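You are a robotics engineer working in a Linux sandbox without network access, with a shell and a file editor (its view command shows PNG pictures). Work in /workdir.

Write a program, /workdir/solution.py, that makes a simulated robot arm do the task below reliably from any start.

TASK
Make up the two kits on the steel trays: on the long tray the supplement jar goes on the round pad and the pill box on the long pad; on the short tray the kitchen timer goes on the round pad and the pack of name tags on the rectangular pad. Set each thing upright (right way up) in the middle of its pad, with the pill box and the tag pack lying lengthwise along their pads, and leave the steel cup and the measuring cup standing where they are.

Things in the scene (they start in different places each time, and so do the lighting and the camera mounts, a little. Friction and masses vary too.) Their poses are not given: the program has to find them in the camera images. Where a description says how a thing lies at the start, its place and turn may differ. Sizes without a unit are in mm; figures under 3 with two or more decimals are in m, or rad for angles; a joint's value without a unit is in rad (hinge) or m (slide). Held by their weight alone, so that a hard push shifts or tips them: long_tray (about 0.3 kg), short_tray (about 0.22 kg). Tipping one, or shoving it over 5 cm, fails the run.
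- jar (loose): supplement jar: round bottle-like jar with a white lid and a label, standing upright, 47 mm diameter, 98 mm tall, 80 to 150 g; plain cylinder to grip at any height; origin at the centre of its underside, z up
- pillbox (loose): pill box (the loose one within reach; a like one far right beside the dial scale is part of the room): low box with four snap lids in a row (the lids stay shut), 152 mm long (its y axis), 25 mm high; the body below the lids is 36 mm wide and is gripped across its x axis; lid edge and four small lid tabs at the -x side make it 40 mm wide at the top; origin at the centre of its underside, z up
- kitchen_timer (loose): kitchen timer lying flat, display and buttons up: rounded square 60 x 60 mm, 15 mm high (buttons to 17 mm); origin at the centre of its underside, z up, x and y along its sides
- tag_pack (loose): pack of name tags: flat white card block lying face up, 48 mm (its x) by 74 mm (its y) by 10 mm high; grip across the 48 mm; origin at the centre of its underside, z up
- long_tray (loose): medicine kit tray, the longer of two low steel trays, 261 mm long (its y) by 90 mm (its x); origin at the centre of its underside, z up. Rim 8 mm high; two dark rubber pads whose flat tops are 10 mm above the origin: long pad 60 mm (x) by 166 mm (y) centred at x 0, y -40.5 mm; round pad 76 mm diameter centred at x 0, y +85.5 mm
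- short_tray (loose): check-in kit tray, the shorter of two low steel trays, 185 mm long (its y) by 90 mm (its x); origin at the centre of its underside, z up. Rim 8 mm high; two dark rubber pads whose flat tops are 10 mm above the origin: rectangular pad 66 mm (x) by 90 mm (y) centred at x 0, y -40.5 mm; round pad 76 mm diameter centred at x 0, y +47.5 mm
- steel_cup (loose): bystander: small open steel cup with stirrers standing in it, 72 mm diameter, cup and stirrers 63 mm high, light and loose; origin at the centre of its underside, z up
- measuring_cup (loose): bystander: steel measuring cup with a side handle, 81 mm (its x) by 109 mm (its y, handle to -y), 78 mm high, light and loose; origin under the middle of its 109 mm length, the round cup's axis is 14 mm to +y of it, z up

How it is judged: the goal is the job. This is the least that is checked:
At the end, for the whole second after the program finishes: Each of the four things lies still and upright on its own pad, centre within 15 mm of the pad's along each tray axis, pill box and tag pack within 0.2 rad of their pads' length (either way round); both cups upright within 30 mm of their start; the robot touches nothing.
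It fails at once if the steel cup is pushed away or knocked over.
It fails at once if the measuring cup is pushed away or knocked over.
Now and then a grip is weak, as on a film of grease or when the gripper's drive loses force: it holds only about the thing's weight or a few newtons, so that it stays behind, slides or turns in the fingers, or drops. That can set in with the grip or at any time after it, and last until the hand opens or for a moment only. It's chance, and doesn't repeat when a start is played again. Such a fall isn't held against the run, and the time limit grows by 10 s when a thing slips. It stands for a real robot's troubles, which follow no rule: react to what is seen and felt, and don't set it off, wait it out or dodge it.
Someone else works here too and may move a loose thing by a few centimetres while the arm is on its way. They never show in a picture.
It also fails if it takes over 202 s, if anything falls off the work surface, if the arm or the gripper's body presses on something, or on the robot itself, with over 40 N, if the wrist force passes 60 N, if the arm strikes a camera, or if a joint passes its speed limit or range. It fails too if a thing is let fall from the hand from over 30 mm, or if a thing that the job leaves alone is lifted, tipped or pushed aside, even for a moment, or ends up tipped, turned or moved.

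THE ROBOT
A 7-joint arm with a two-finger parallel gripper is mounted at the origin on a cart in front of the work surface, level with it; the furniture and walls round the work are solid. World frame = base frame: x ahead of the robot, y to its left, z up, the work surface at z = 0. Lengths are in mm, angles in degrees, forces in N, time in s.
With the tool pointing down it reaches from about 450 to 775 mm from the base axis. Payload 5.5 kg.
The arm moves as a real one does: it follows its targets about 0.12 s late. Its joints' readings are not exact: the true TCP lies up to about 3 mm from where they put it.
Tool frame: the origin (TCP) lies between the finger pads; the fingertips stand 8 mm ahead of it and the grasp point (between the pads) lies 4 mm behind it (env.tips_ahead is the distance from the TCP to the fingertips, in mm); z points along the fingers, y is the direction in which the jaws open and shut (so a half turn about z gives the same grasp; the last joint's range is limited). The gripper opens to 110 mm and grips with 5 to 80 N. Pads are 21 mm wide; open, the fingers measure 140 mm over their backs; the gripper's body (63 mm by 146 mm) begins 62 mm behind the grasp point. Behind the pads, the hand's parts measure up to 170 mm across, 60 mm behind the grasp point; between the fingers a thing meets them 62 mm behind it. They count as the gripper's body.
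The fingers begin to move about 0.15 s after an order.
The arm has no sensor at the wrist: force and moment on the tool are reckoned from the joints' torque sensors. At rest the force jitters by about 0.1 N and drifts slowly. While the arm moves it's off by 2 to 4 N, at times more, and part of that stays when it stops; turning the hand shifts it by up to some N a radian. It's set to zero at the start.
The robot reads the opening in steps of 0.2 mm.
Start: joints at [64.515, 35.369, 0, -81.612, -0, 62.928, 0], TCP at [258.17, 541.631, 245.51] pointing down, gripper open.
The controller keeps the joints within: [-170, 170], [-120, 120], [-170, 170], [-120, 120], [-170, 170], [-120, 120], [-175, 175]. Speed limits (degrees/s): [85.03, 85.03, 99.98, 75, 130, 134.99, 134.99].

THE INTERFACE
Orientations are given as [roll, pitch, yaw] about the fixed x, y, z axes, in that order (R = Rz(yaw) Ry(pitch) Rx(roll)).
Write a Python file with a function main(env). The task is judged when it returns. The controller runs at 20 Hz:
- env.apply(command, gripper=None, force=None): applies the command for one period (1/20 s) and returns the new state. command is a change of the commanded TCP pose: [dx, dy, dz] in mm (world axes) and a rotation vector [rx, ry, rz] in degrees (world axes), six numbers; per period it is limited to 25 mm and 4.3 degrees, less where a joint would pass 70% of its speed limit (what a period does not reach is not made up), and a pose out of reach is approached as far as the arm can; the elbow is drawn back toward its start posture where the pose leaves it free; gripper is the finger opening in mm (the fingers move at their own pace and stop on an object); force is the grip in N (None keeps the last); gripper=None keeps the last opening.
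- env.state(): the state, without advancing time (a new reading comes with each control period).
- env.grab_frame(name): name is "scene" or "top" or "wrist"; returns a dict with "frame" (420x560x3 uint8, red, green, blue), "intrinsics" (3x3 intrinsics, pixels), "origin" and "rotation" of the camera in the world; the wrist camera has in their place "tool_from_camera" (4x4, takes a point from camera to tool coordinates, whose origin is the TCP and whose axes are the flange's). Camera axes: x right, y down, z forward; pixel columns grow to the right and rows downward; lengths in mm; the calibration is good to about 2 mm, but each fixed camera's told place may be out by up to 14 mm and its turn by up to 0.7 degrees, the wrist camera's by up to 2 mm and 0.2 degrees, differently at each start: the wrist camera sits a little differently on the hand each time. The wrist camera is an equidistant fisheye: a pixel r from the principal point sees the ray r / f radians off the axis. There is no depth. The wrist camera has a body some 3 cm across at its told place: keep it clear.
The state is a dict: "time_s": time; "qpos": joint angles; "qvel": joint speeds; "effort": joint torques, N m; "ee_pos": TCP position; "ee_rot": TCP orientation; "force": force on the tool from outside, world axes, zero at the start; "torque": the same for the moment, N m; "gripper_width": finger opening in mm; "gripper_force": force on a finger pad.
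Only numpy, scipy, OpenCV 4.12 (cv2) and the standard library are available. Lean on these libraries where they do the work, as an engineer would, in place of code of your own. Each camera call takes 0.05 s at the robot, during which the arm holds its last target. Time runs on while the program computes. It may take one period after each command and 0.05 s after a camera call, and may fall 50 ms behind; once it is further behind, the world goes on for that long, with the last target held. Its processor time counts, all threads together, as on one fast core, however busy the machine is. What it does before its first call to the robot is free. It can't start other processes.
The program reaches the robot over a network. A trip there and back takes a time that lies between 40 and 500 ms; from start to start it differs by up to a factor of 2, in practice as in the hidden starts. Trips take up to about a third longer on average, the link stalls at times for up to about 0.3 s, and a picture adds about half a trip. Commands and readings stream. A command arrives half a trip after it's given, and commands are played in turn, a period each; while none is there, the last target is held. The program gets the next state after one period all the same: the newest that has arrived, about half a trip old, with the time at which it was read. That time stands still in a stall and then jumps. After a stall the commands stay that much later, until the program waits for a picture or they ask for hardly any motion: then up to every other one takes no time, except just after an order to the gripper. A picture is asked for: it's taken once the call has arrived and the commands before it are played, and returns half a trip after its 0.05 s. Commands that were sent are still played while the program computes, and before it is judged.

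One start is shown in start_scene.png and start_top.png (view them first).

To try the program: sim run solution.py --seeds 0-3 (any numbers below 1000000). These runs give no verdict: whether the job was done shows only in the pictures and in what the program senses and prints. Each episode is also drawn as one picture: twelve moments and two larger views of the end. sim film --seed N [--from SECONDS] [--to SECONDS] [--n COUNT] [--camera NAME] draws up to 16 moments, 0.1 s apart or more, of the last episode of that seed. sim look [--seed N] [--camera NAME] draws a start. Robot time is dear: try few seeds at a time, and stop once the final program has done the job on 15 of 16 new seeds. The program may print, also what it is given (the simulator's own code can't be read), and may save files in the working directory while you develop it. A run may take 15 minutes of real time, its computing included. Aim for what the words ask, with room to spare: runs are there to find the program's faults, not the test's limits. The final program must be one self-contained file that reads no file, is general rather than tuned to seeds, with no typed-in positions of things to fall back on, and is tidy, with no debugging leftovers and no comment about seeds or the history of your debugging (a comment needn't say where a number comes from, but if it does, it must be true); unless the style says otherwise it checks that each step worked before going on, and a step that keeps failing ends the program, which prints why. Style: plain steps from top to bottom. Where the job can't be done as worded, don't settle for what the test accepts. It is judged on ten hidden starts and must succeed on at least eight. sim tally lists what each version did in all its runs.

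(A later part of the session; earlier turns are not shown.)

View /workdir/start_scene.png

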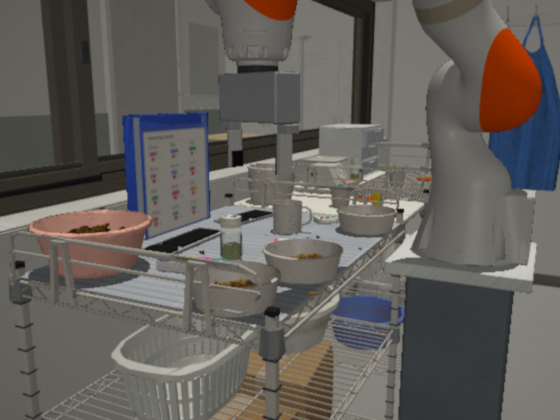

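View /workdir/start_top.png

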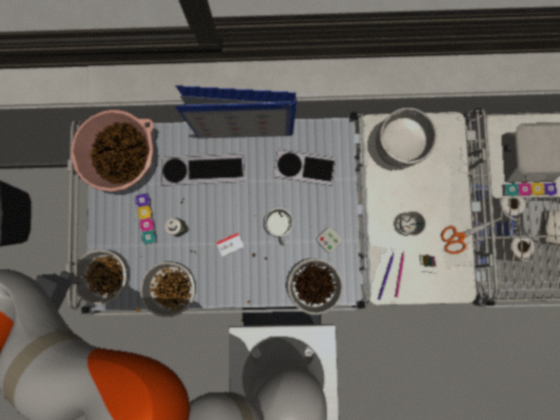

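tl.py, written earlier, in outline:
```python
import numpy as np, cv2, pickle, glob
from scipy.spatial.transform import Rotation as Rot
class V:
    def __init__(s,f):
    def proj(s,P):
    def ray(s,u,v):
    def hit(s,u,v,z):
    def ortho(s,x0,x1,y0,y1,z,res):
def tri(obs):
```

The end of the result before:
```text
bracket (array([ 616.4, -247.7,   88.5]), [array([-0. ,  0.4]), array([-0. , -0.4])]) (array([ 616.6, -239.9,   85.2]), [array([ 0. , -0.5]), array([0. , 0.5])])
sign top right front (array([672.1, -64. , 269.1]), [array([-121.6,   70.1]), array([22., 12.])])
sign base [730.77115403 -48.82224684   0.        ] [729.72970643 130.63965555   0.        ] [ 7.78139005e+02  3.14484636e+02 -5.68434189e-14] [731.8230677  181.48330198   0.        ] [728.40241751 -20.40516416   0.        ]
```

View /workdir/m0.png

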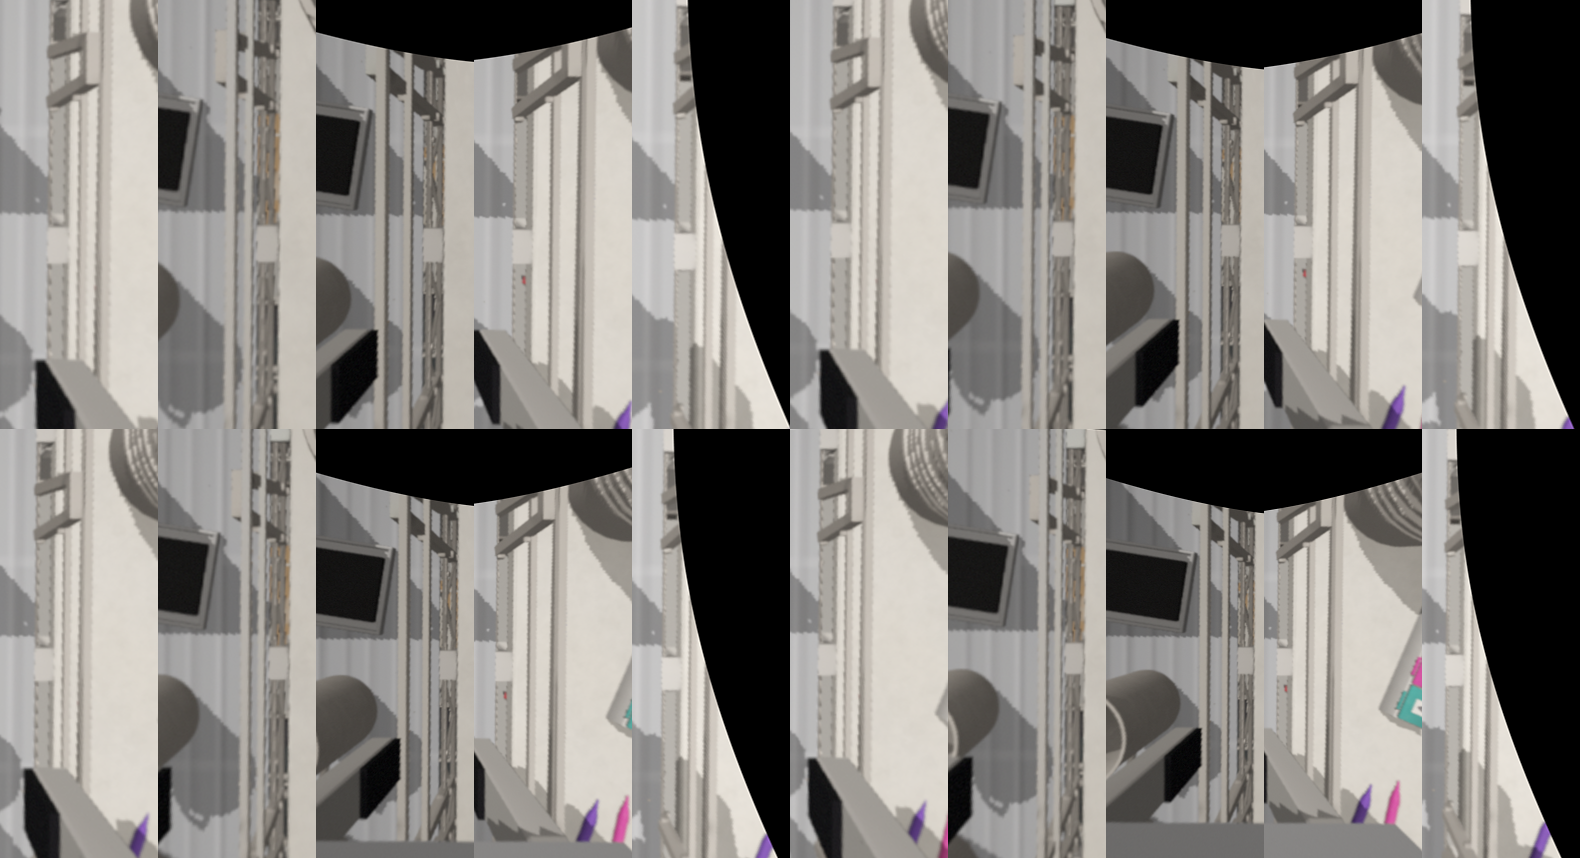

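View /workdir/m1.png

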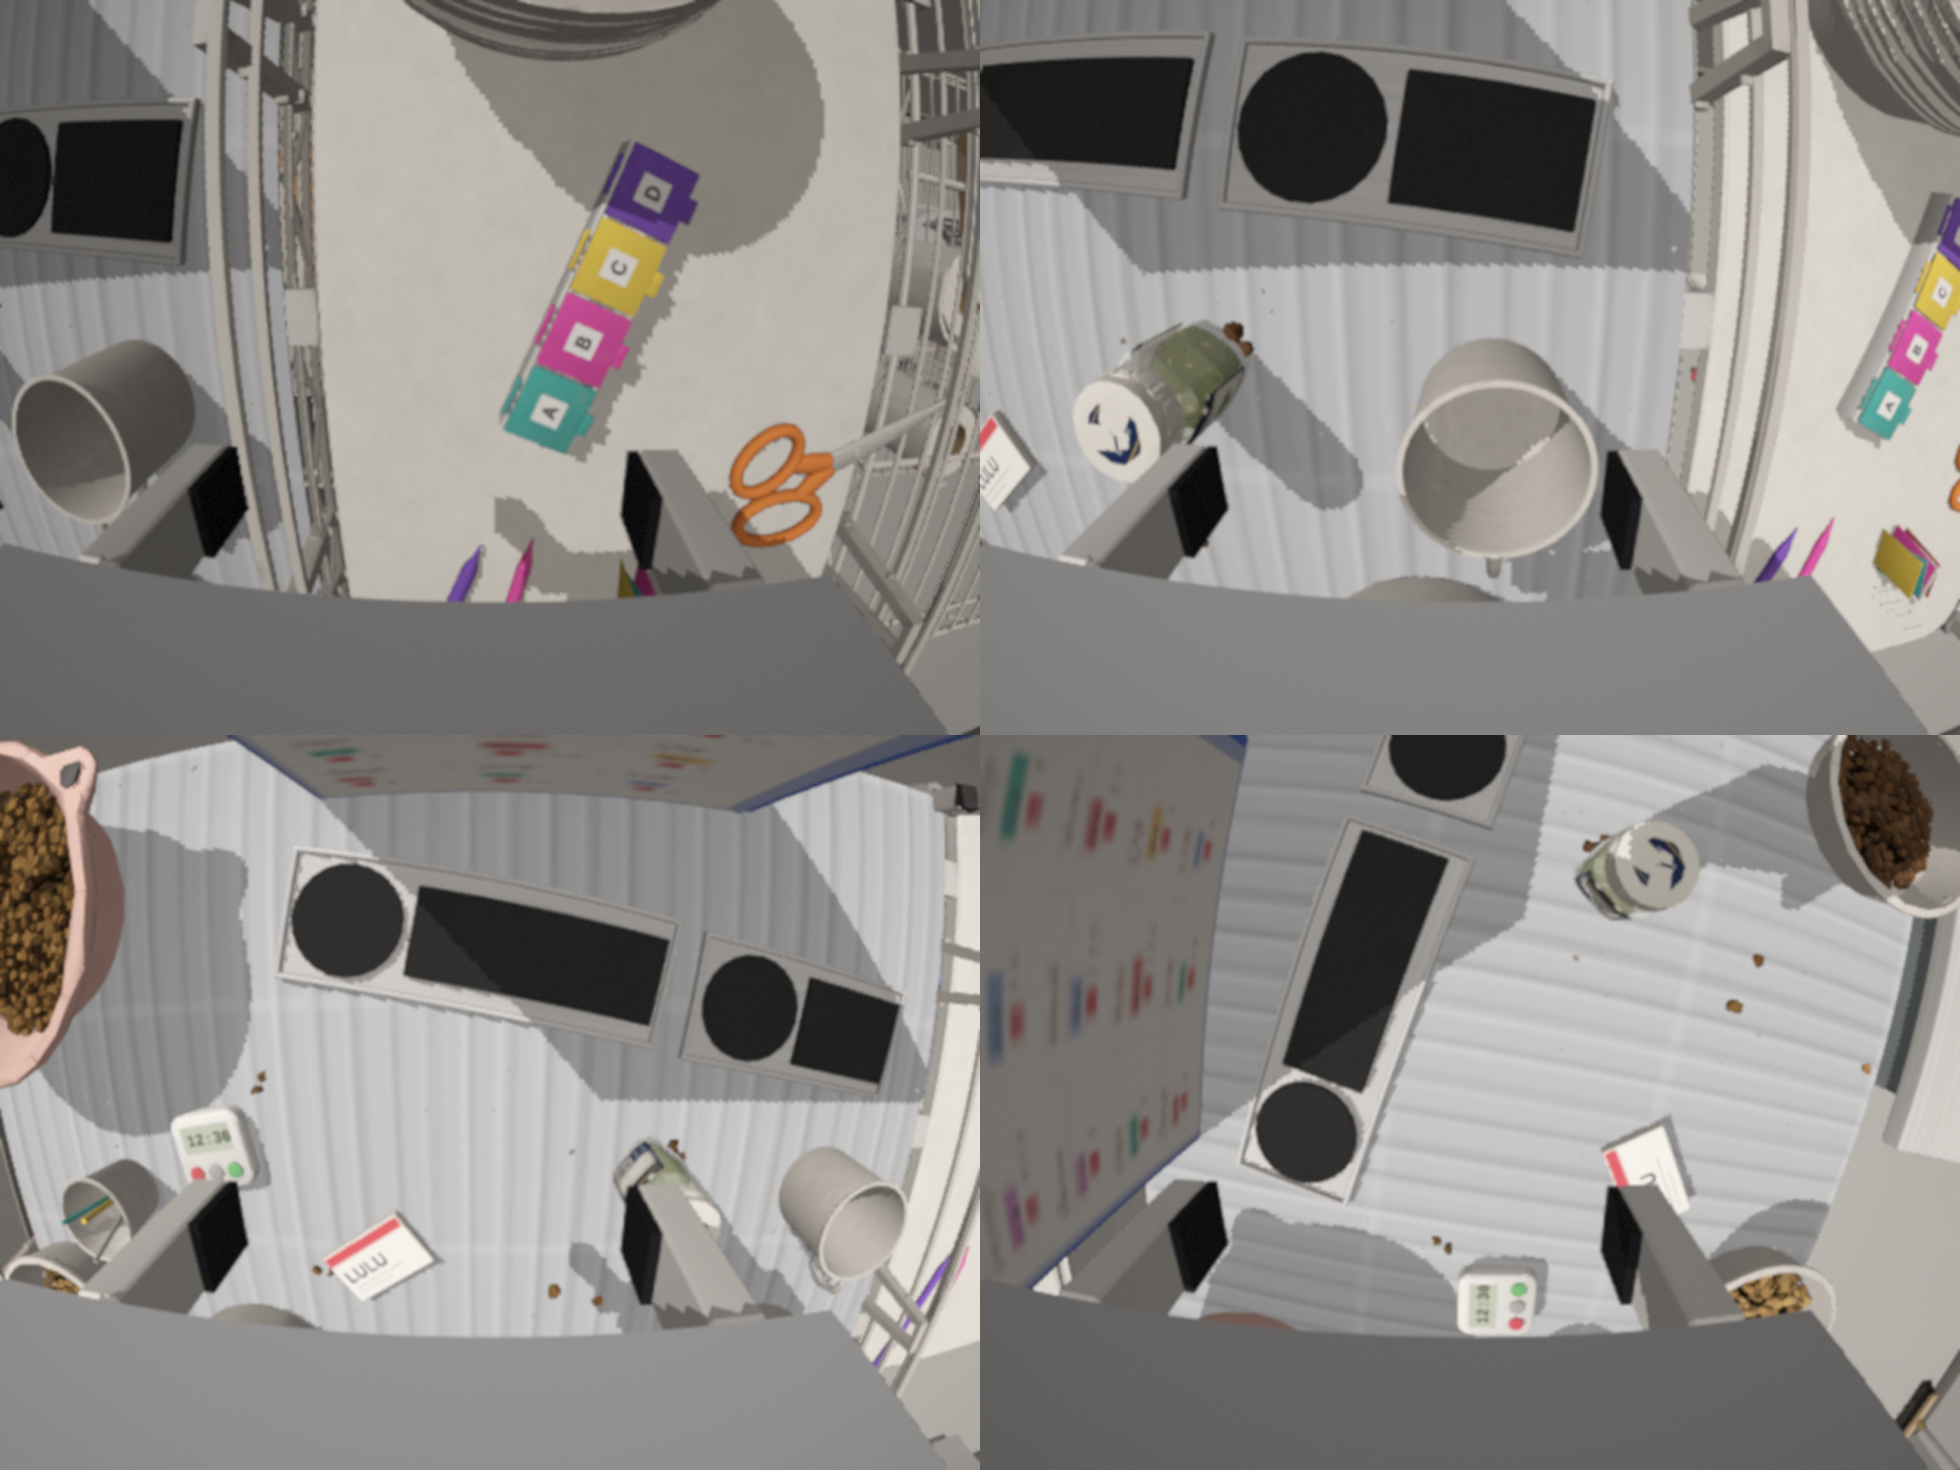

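```bash
cd /workdir; python3 -c "
from tl import *
out,log=pickle.load(open(glob.glob('data/survey*')[0],'rb'))
vs=[V(f) for f in out]
def o(i,x,y,z,h=60,res=.25): return grid(vs[i].ortho(x-h,x+h,y-h,y+h,z,res),x+h,y+h,res,20)
r1=[o(9,482,338,15),o(2,482,338,15),o(8,392,215,10),o(3,392,215,10)]
r2=[o(7,470,15,98),o(4,470,15,98),o(11,470,15,98),o(12,470,15,98)]
r3=[o(6,503,-400,25,96,.4),o(5,503,-400,25,96,.4),o(2,440,448,45),o(9,440,448,45)]
cv2.imwrite('m0.png',np.vstack([np.hstack(r) for r in (r1,r2,r3)])[...,::-1])
r=[np.hstack([grid(vs[i].ortho(520,820,-550,-250,z,.8),820,-250,.8) for i in (0,4,5)]+[grid(vs[i].ortho(520,820,350,650,z,.8),820,650,.8) for i in (0,2)]) for z in (90,110,130)]
cv2.imwrite('m1.png',np.vstack(r)[...,::-1])
"
cat > probe.py <<'E'
import numpy as np, cv2, pickle, time
from scipy.spatial.transform import Rotation as Rot
def main(env):
    s=env.state(); P=s['ee_pos'].copy(); R=Rot.from_euler('xyz',s['ee_rot'],degrees=True)
    out=[]; log=[]
    def grab(n):
        f=env.grab_frame(n); f['name']=n; f['state']=env.state(); out.append(f)
    def go(p,yaw,g=None):
        nonlocal P,R
        R1=Rot.from_euler('xyz',[180,0,yaw],degrees=True); rv=(R1*R.inv()).as_rotvec(degrees=True); d=np.array(p)-P
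        n=int(max(np.linalg.norm(d)/170,np.linalg.norm(rv)/50,0.5)*20)
        u=np.diff((1-np.cos(np.linspace(0,np.pi,n+1)))/2)
        for k in u: log.append(env.apply(np.r_[d*k,rv*k],gripper=g))
        for k in range(8): log.append(env.apply(np.zeros(6)))
        P=np.array(p,float);R=R1
    for p,y,g in [((490,338,100),180,110),((490,338,45),180,84),((420,215,120),180,84),((420,215,40),180,72),((490,215,160),180,72),((490,15,170),180,60),((490,15,130),180,47),((490,130,130),180,20),((490,130,14),180,60)]:
        go(p,y,g); grab('wrist')
    for i in range(20): s=env.apply(np.zeros(6))
    f0=s['force'][2]
    for k in range(16):
        env.apply([0,0,-.7,0,0,0]); P[2]-=.7
        for i in range(18): s=env.apply(np.zeros(6))
        print(P[2].round(2),s['ee_pos'].round(2),s['force'].round(1))
        if s['force'][2]-f0>20: break
    go((490,130,40),180)
    pickle.dump((out,log),open('data/close.pkl','wb'))
E
sim run probe.py --seeds 11
```

View /workdir/m0.png

View /workdir/m1.png

```text
seed 11: ran (30.42 s)
  peaks (forces smoothed over 0.04 s; joint_speed as a share of its limit): {'wrist_N': 32.61, 'joint_speed': 0.51}
  printed:
    13.3 [490.   130.01  13.32] [-1.8  1.4  1.5]
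    12.6 [490.01 130.    12.61] [-1.8  1.7  1.4]
    11.9 [490.01 130.    11.91] [-1.2  1.6  1.7]
    11.2 [490.   130.    11.21] [-1.5  1.9  1.3]
    10.5 [490.   130.01  10.51] [-1.7  1.5  1. ]
    9.8 [490.   130.01   9.81] [-1.8  1.   1.7]
    9.1 [490.   130.01   9.11] [-1.6  1.   1.2]
    8.4 [490.04 130.04   8.9 ] [-9.5 -2.4 32.2]
seed 11 drawn, picture: /workdir/pics/film_3_11.png
1 run
```

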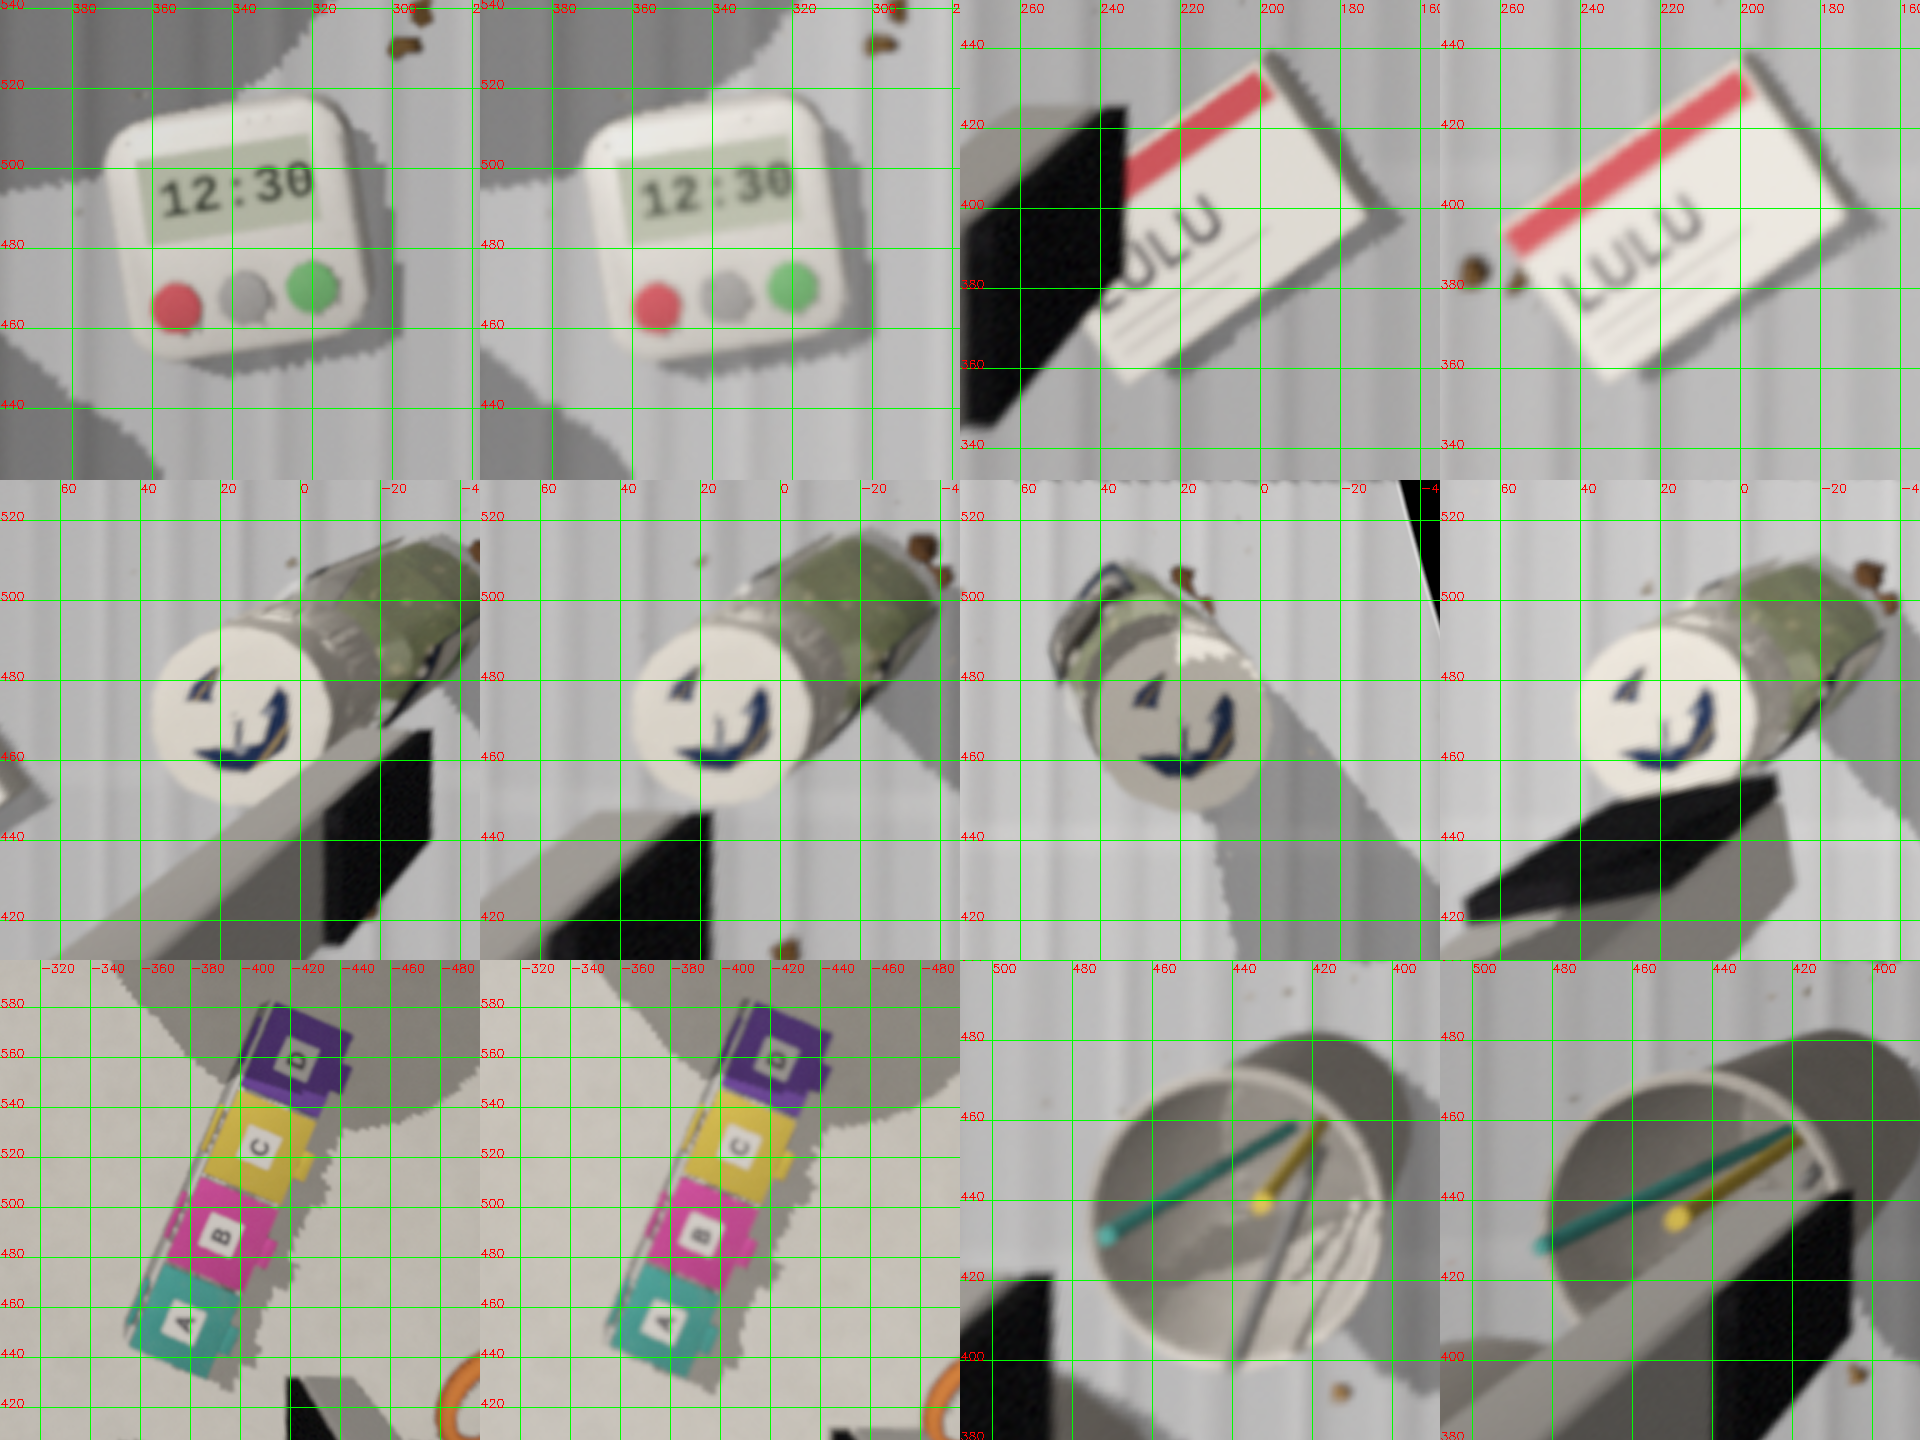

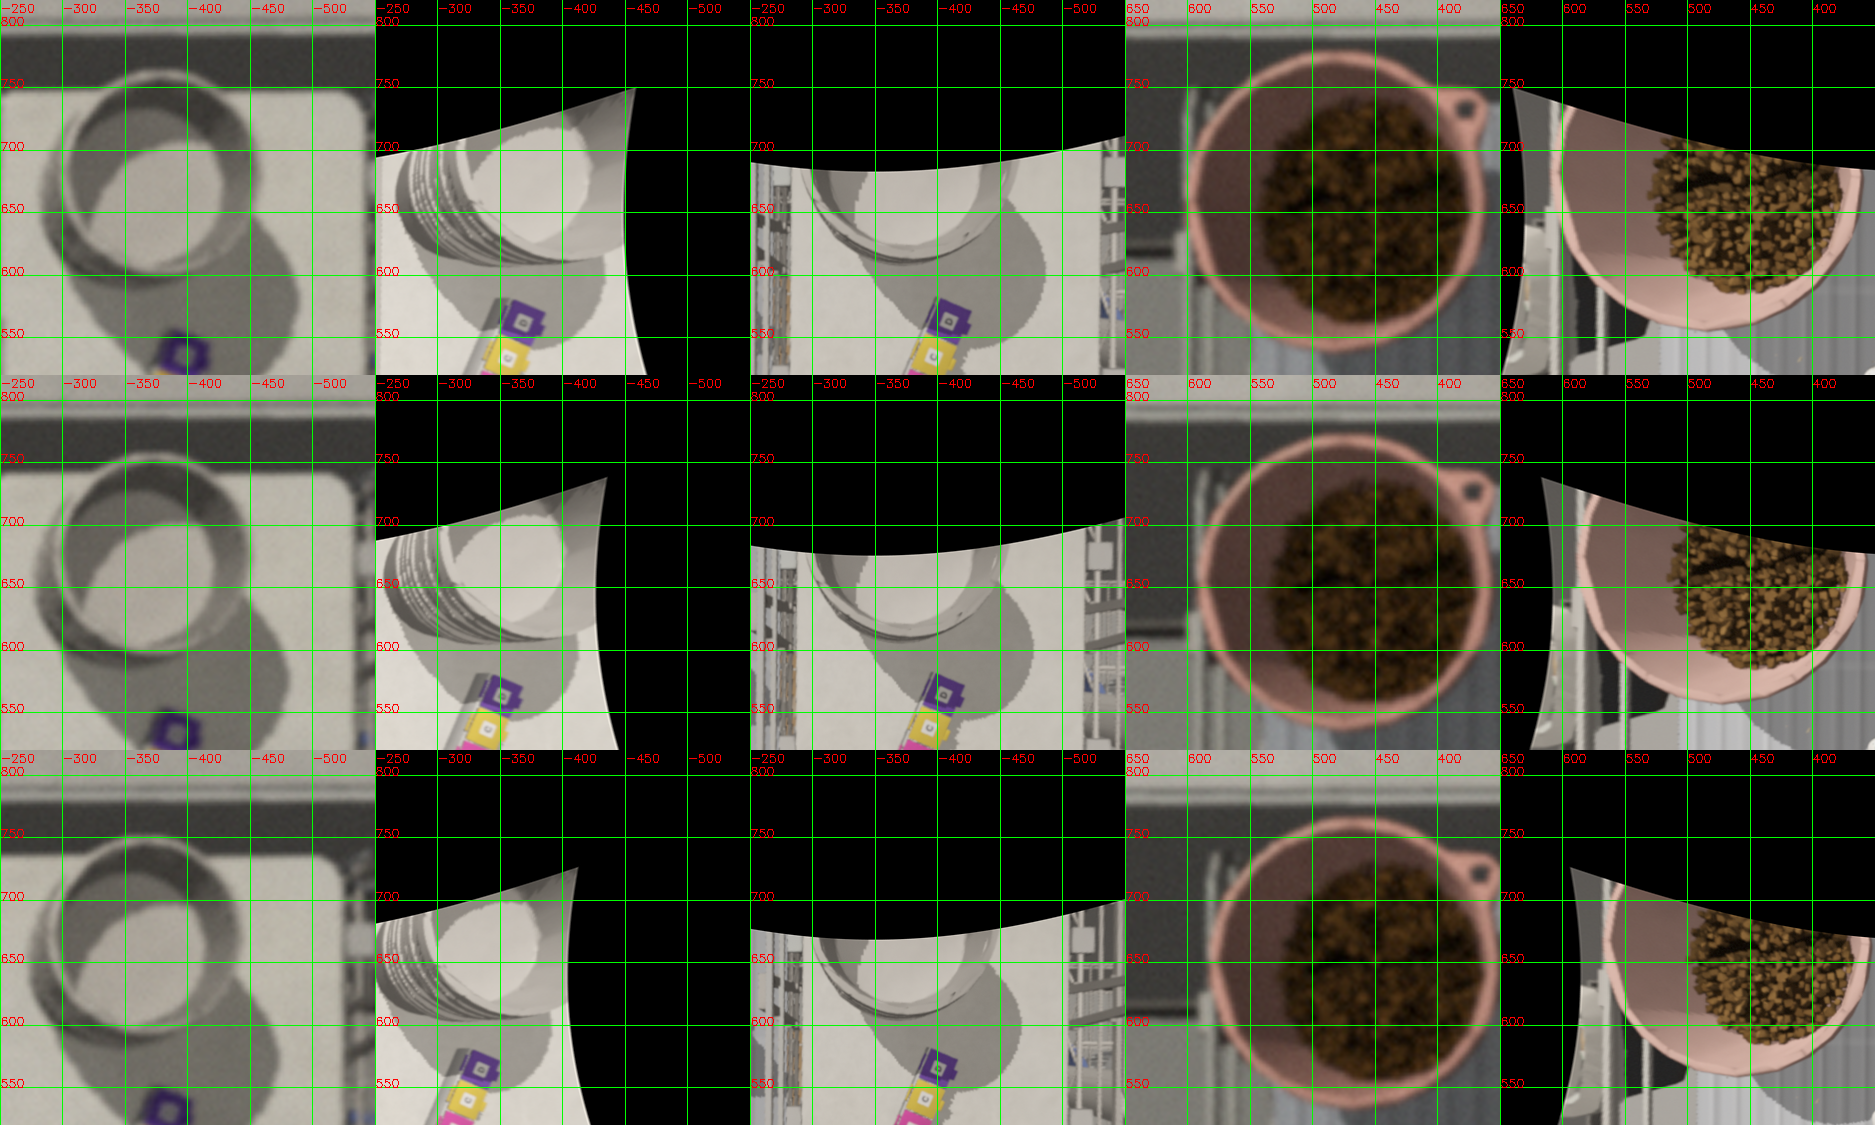

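```bash
cd /workdir; cat >> tl.py <<'E'
def oframe(v,x,y,z,yaw,h,res):
    a=np.arange(-h,h,res); X,Y=np.meshgrid(a,-a); c,s=np.cos(np.radians(yaw)),np.sin(np.radians(yaw))
    m=v.proj(np.stack([x+c*X-s*Y,y+s*X+c*Y,X*0+z],-1)).astype(np.float32)
    im=cv2.remap(v.img,m,None,cv2.INTER_CUBIC)
    for t in range(-int(h//10)*10,int(h),10):
        k=int((t+h)/res); col=(0,255,0) if t else (0,0,255)
        im[k,::3]=col; im[::3,k]=col; cv2.putText(im,str(t),(k,12),0,.35,(255,0,0),1); cv2.putText(im,str(-t),(0,k),0,.35,(255,0,0),1)
    return im
E
python3 -c "
from tl import *
out,log=pickle.load(open('data/close.pkl','rb'))
vs=[V(f) for f in out]
ims=[v.img for v in vs]
cv2.imwrite('m0.png',np.vstack([np.hstack(ims[j*3:j*3+3]) for j in range(3)])[...,::-1])
out,log=pickle.load(open(glob.glob('data/survey*')[0],'rb'))
ws=[V(f) for f in out]
r1=[oframe(vs[0],485,339,15,9.5,40,.125),oframe(vs[2],398,216.5,10,35,40,.125),oframe(vs[5],471,16,98,0,40,.125)]
r2=[oframe(vs[1],485,339,15,9.5,40,.125),oframe(vs[3],398,216.5,10,35,40,.125),oframe(ws[6],506,-400,25,-112.5,80,.25)]
cv2.imwrite('m1.png',np.vstack([np.hstack(r1),np.hstack(r2)])[...,::-1])
def px(v,x,y,z): return (v,*v.proj([x,y,z]))
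print(tri([px(ws[2],439,432,45),px(ws[9],435,449,45)]),tri([px(ws[2],431,471,45),px(ws[9],428,482,45)]),tri([px(ws[2],436,439,45),px(ws[9],436,444,45)]))
print([(round(s['time_s'],2),s['gripper_width']) for s in log[95:135]])
"
```

View /workdir/m0.png

View /workdir/m1.png

```text
(array([459.9, 414.1,  93.9]), [array([-0., -0.]), array([0., 0.])]) (array([444.3, 456.6,  74.7]), [array([0. , 0.1]), array([-0. , -0.2])]) (array([443.7, 432.8,  61.2]), [array([-0.1, -0.5]), array([0.1, 0.6])])
[(8.1, 110.594), (8.12, 110.594), (8.18, 110.594), (8.22, 110.594), (8.28, 110.594), (8.4, 110.594), (8.45, 110.594), (8.5, 110.594), (8.55, 110.594), (8.6, 110.594), (8.65, 110.594), (8.68, 110.594), (8.69, 110.594), (8.74, 110.594), (8.79, 110.594), (8.84, 110.594), (8.91, 110.594), (9.92, 110.594), (9.97, 110.594), (10.02, 110.594), (10.07, 110.594), (10.12, 110.594), (10.18, 110.594), (10.22, 110.594), (10.28, 110.594), (10.32, 110.594), (10.38, 110.594), (10.42, 110.594), (10.47, 110.594), (10.52, 110.594), (10.57, 110.594), (10.63, 110.594), (10.68, 110.594), (10.73, 110.594), (10.78, 110.594), (10.82, 110.594), (10.87, 110.594), (10.92, 110.594), (10.97, 110.594), (11.05, 110.594)]
```

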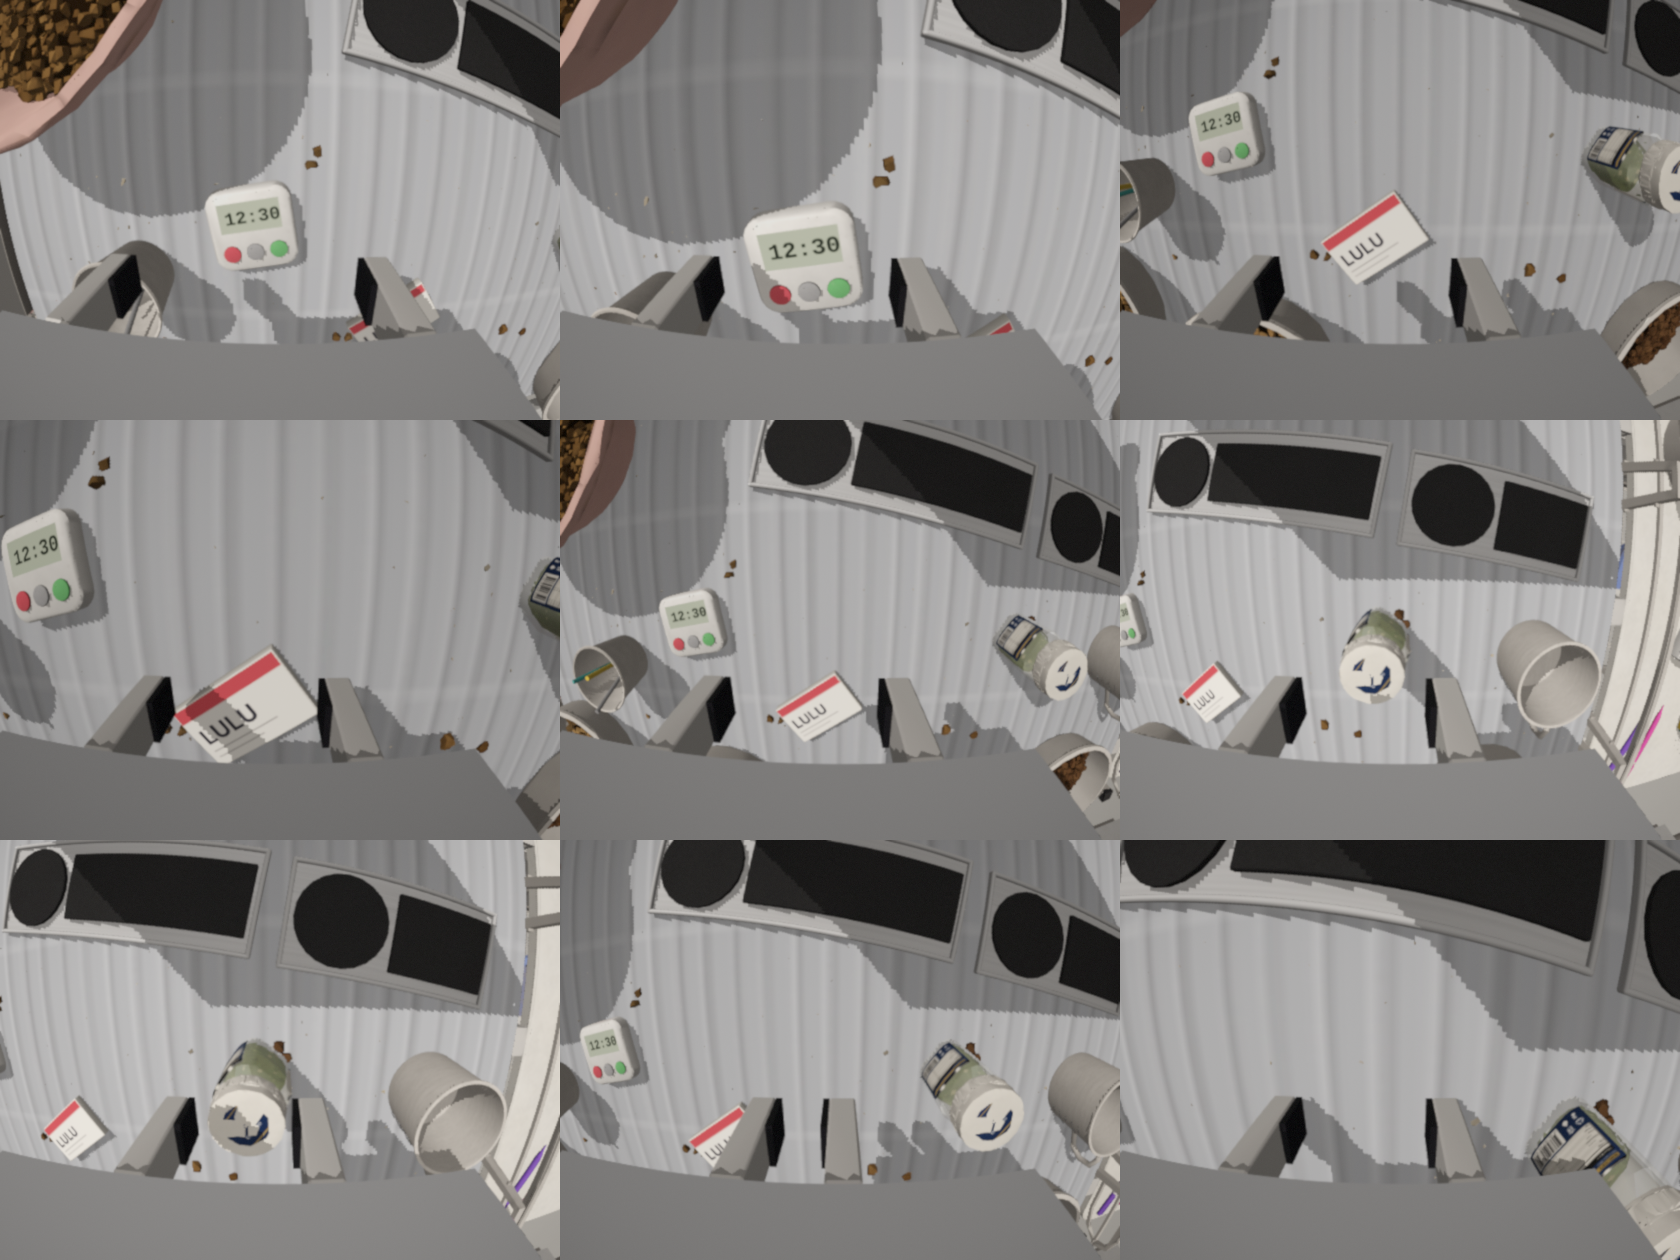

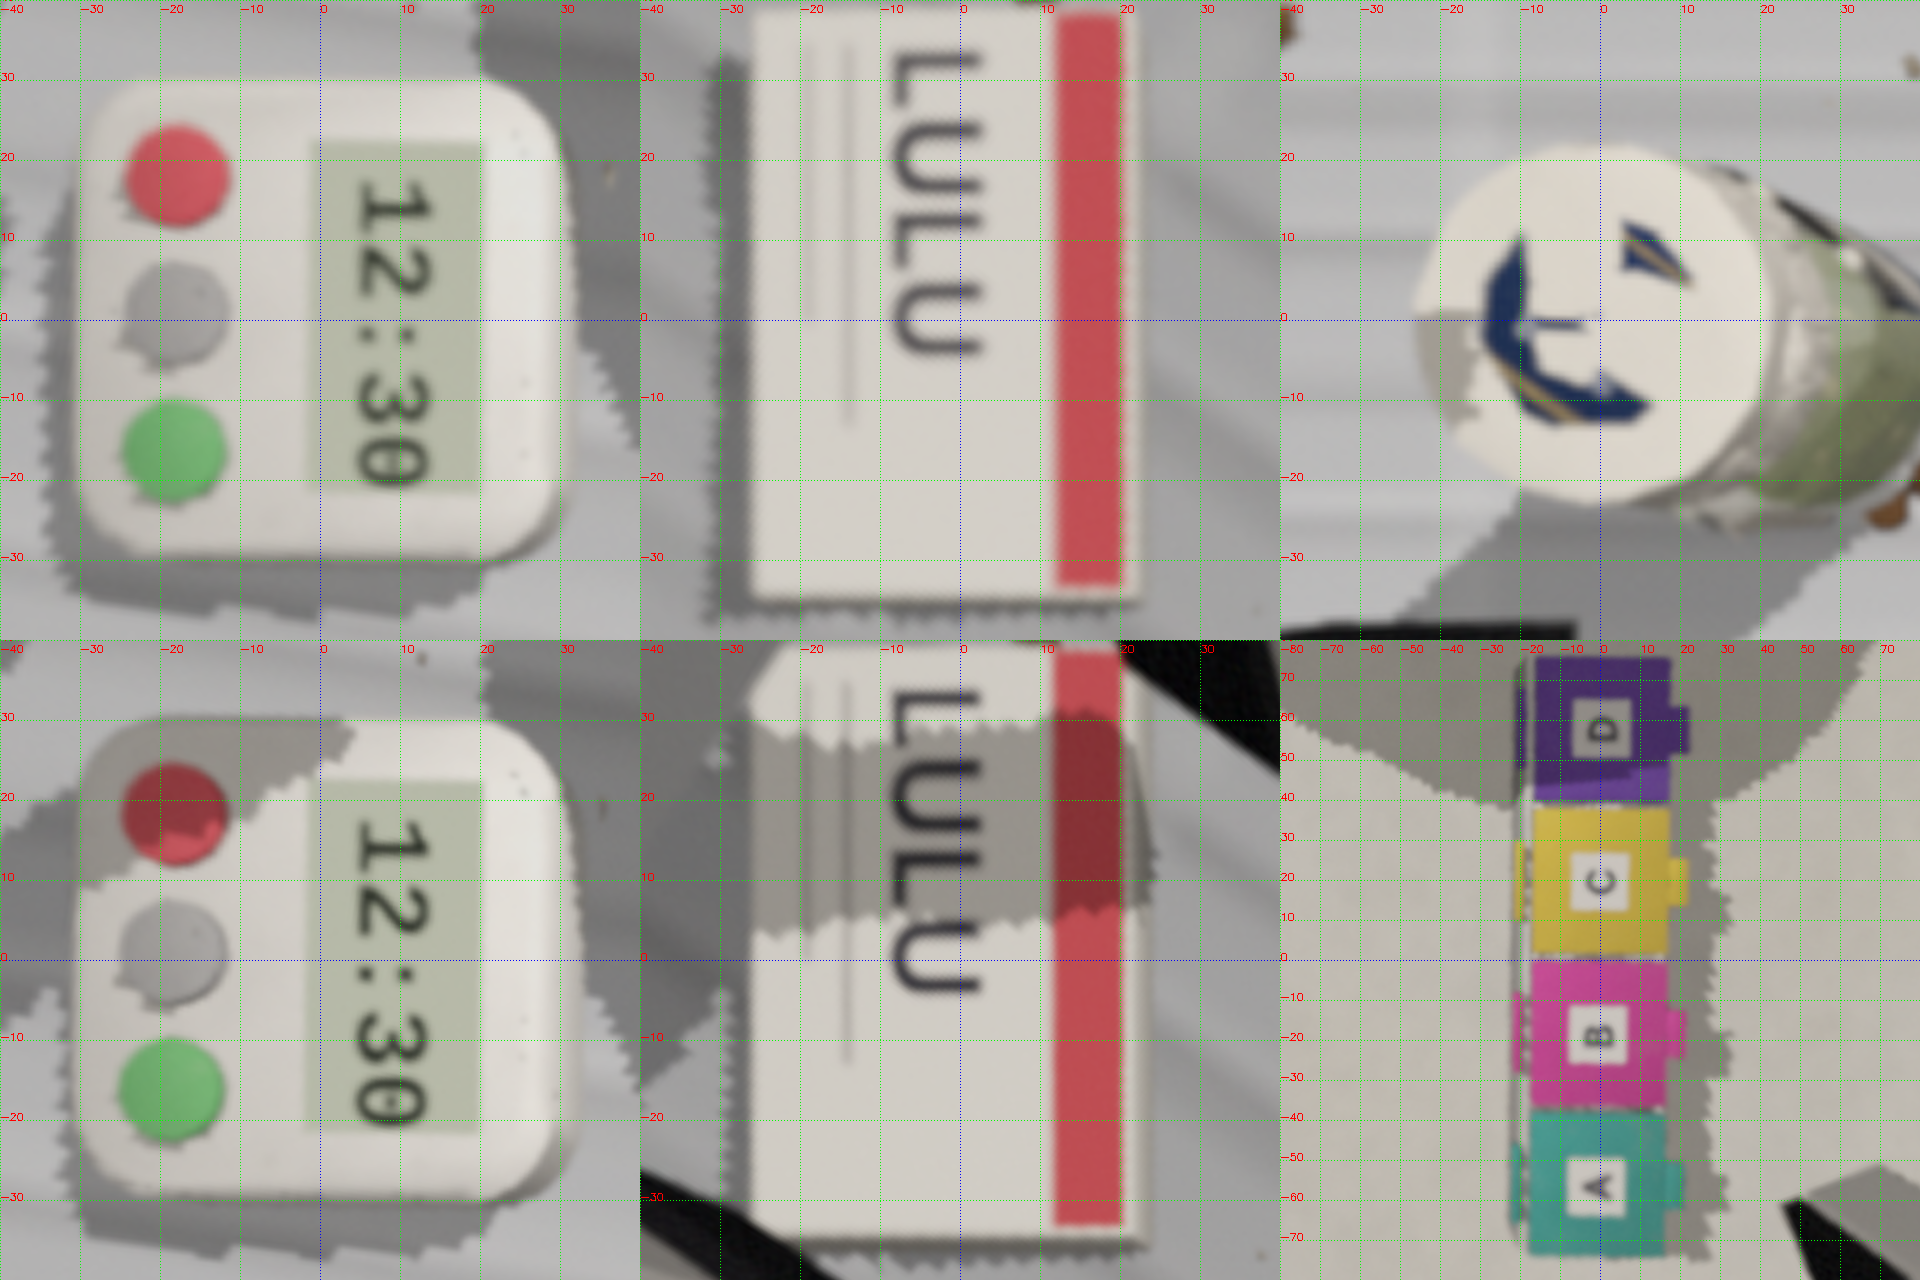

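```bash
cd /workdir; for s in $(seq 28 70); do sim look --seed $s --camera top; done | tail -1; cat > stat.py <<'E'
from tl import *
out,log=pickle.load(open(glob.glob('data/survey*')[0],'rb'))
v=V(out[0]); ref=cv2.cvtColor(v.img,cv2.COLOR_RGB2GRAY)
def n(g):
    g=np.log(g.astype(np.float32)+10); return cv2.GaussianBlur(g,(0,0),1.5)-cv2.GaussianBlur(g,(0,0),6)
sift=cv2.SIFT_create(); m=np.zeros_like(ref); m[80:310,40:560]=255
k0,d0=sift.detectAndCompute(cv2.normalize(n(ref),None,0,255,cv2.NORM_MINMAX,cv2.CV_8U),m)
for s in range(4,71):
    g=cv2.imread(f'pics/look_{s+2}.png',0)
    H=np.eye(3,dtype=np.float32); sh,_=cv2.phaseCorrelate(n(ref),n(g)); H[:2,2]=sh
    cc,H=cv2.findTransformECC(n(ref),n(g),H,cv2.MOTION_HOMOGRAPHY,(3,100,1e-5),m,3)
    v.img=cv2.warpPerspective(g,H,(560,420),flags=cv2.WARP_INVERSE_MAP|1)
    o=v.ortho(480,700,-260,370,10,1)
    t=np.percentile(o,8)*.7+np.percentile(o,60)*.3
    b=cv2.morphologyEx((o<t).astype(np.uint8),cv2.MORPH_OPEN,cv2.getStructuringElement(2,(41,41)))
    N,L,S,C=cv2.connectedComponentsWithStats(b)
    print(s,round(cc,2),[(int(S[i,4]/100),round(700-C[i,1]+18),round(370-C[i,0])) for i in np.argsort(C[1:,0])+1])
E
mv stat.py st.py; python3 st.py
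```

```text
picture: /workdir/pics/look_72.png
4 0.67 [(40, 658, 318), (85, 637, 193), (38, 637, 20), (47, 625, -67)]
Traceback (most recent call last):
  File "/workdir/st.py", line 11, in <module>
    cc,H=cv2.findTransformECC(n(ref),n(g),H,cv2.MOTION_HOMOGRAPHY,(3,100,1e-5),m,3)
         ~~~~~~~~~~~~~~~~~~~~^^^^^^^^^^^^^^^^^^^^^^^^^^^^^^^^^^^^^^^^^^^^^^^^^^^^^^
cv2.error: OpenCV(4.12.0) /io/opencv/modules/video/src/ecc.cpp:589: error: (-7:Iterations do not converge) The algorithm stopped before its convergence. The correlation is going to be minimized. Images may be uncorrelated or non-overlapped in function 'findTransformECC'
```

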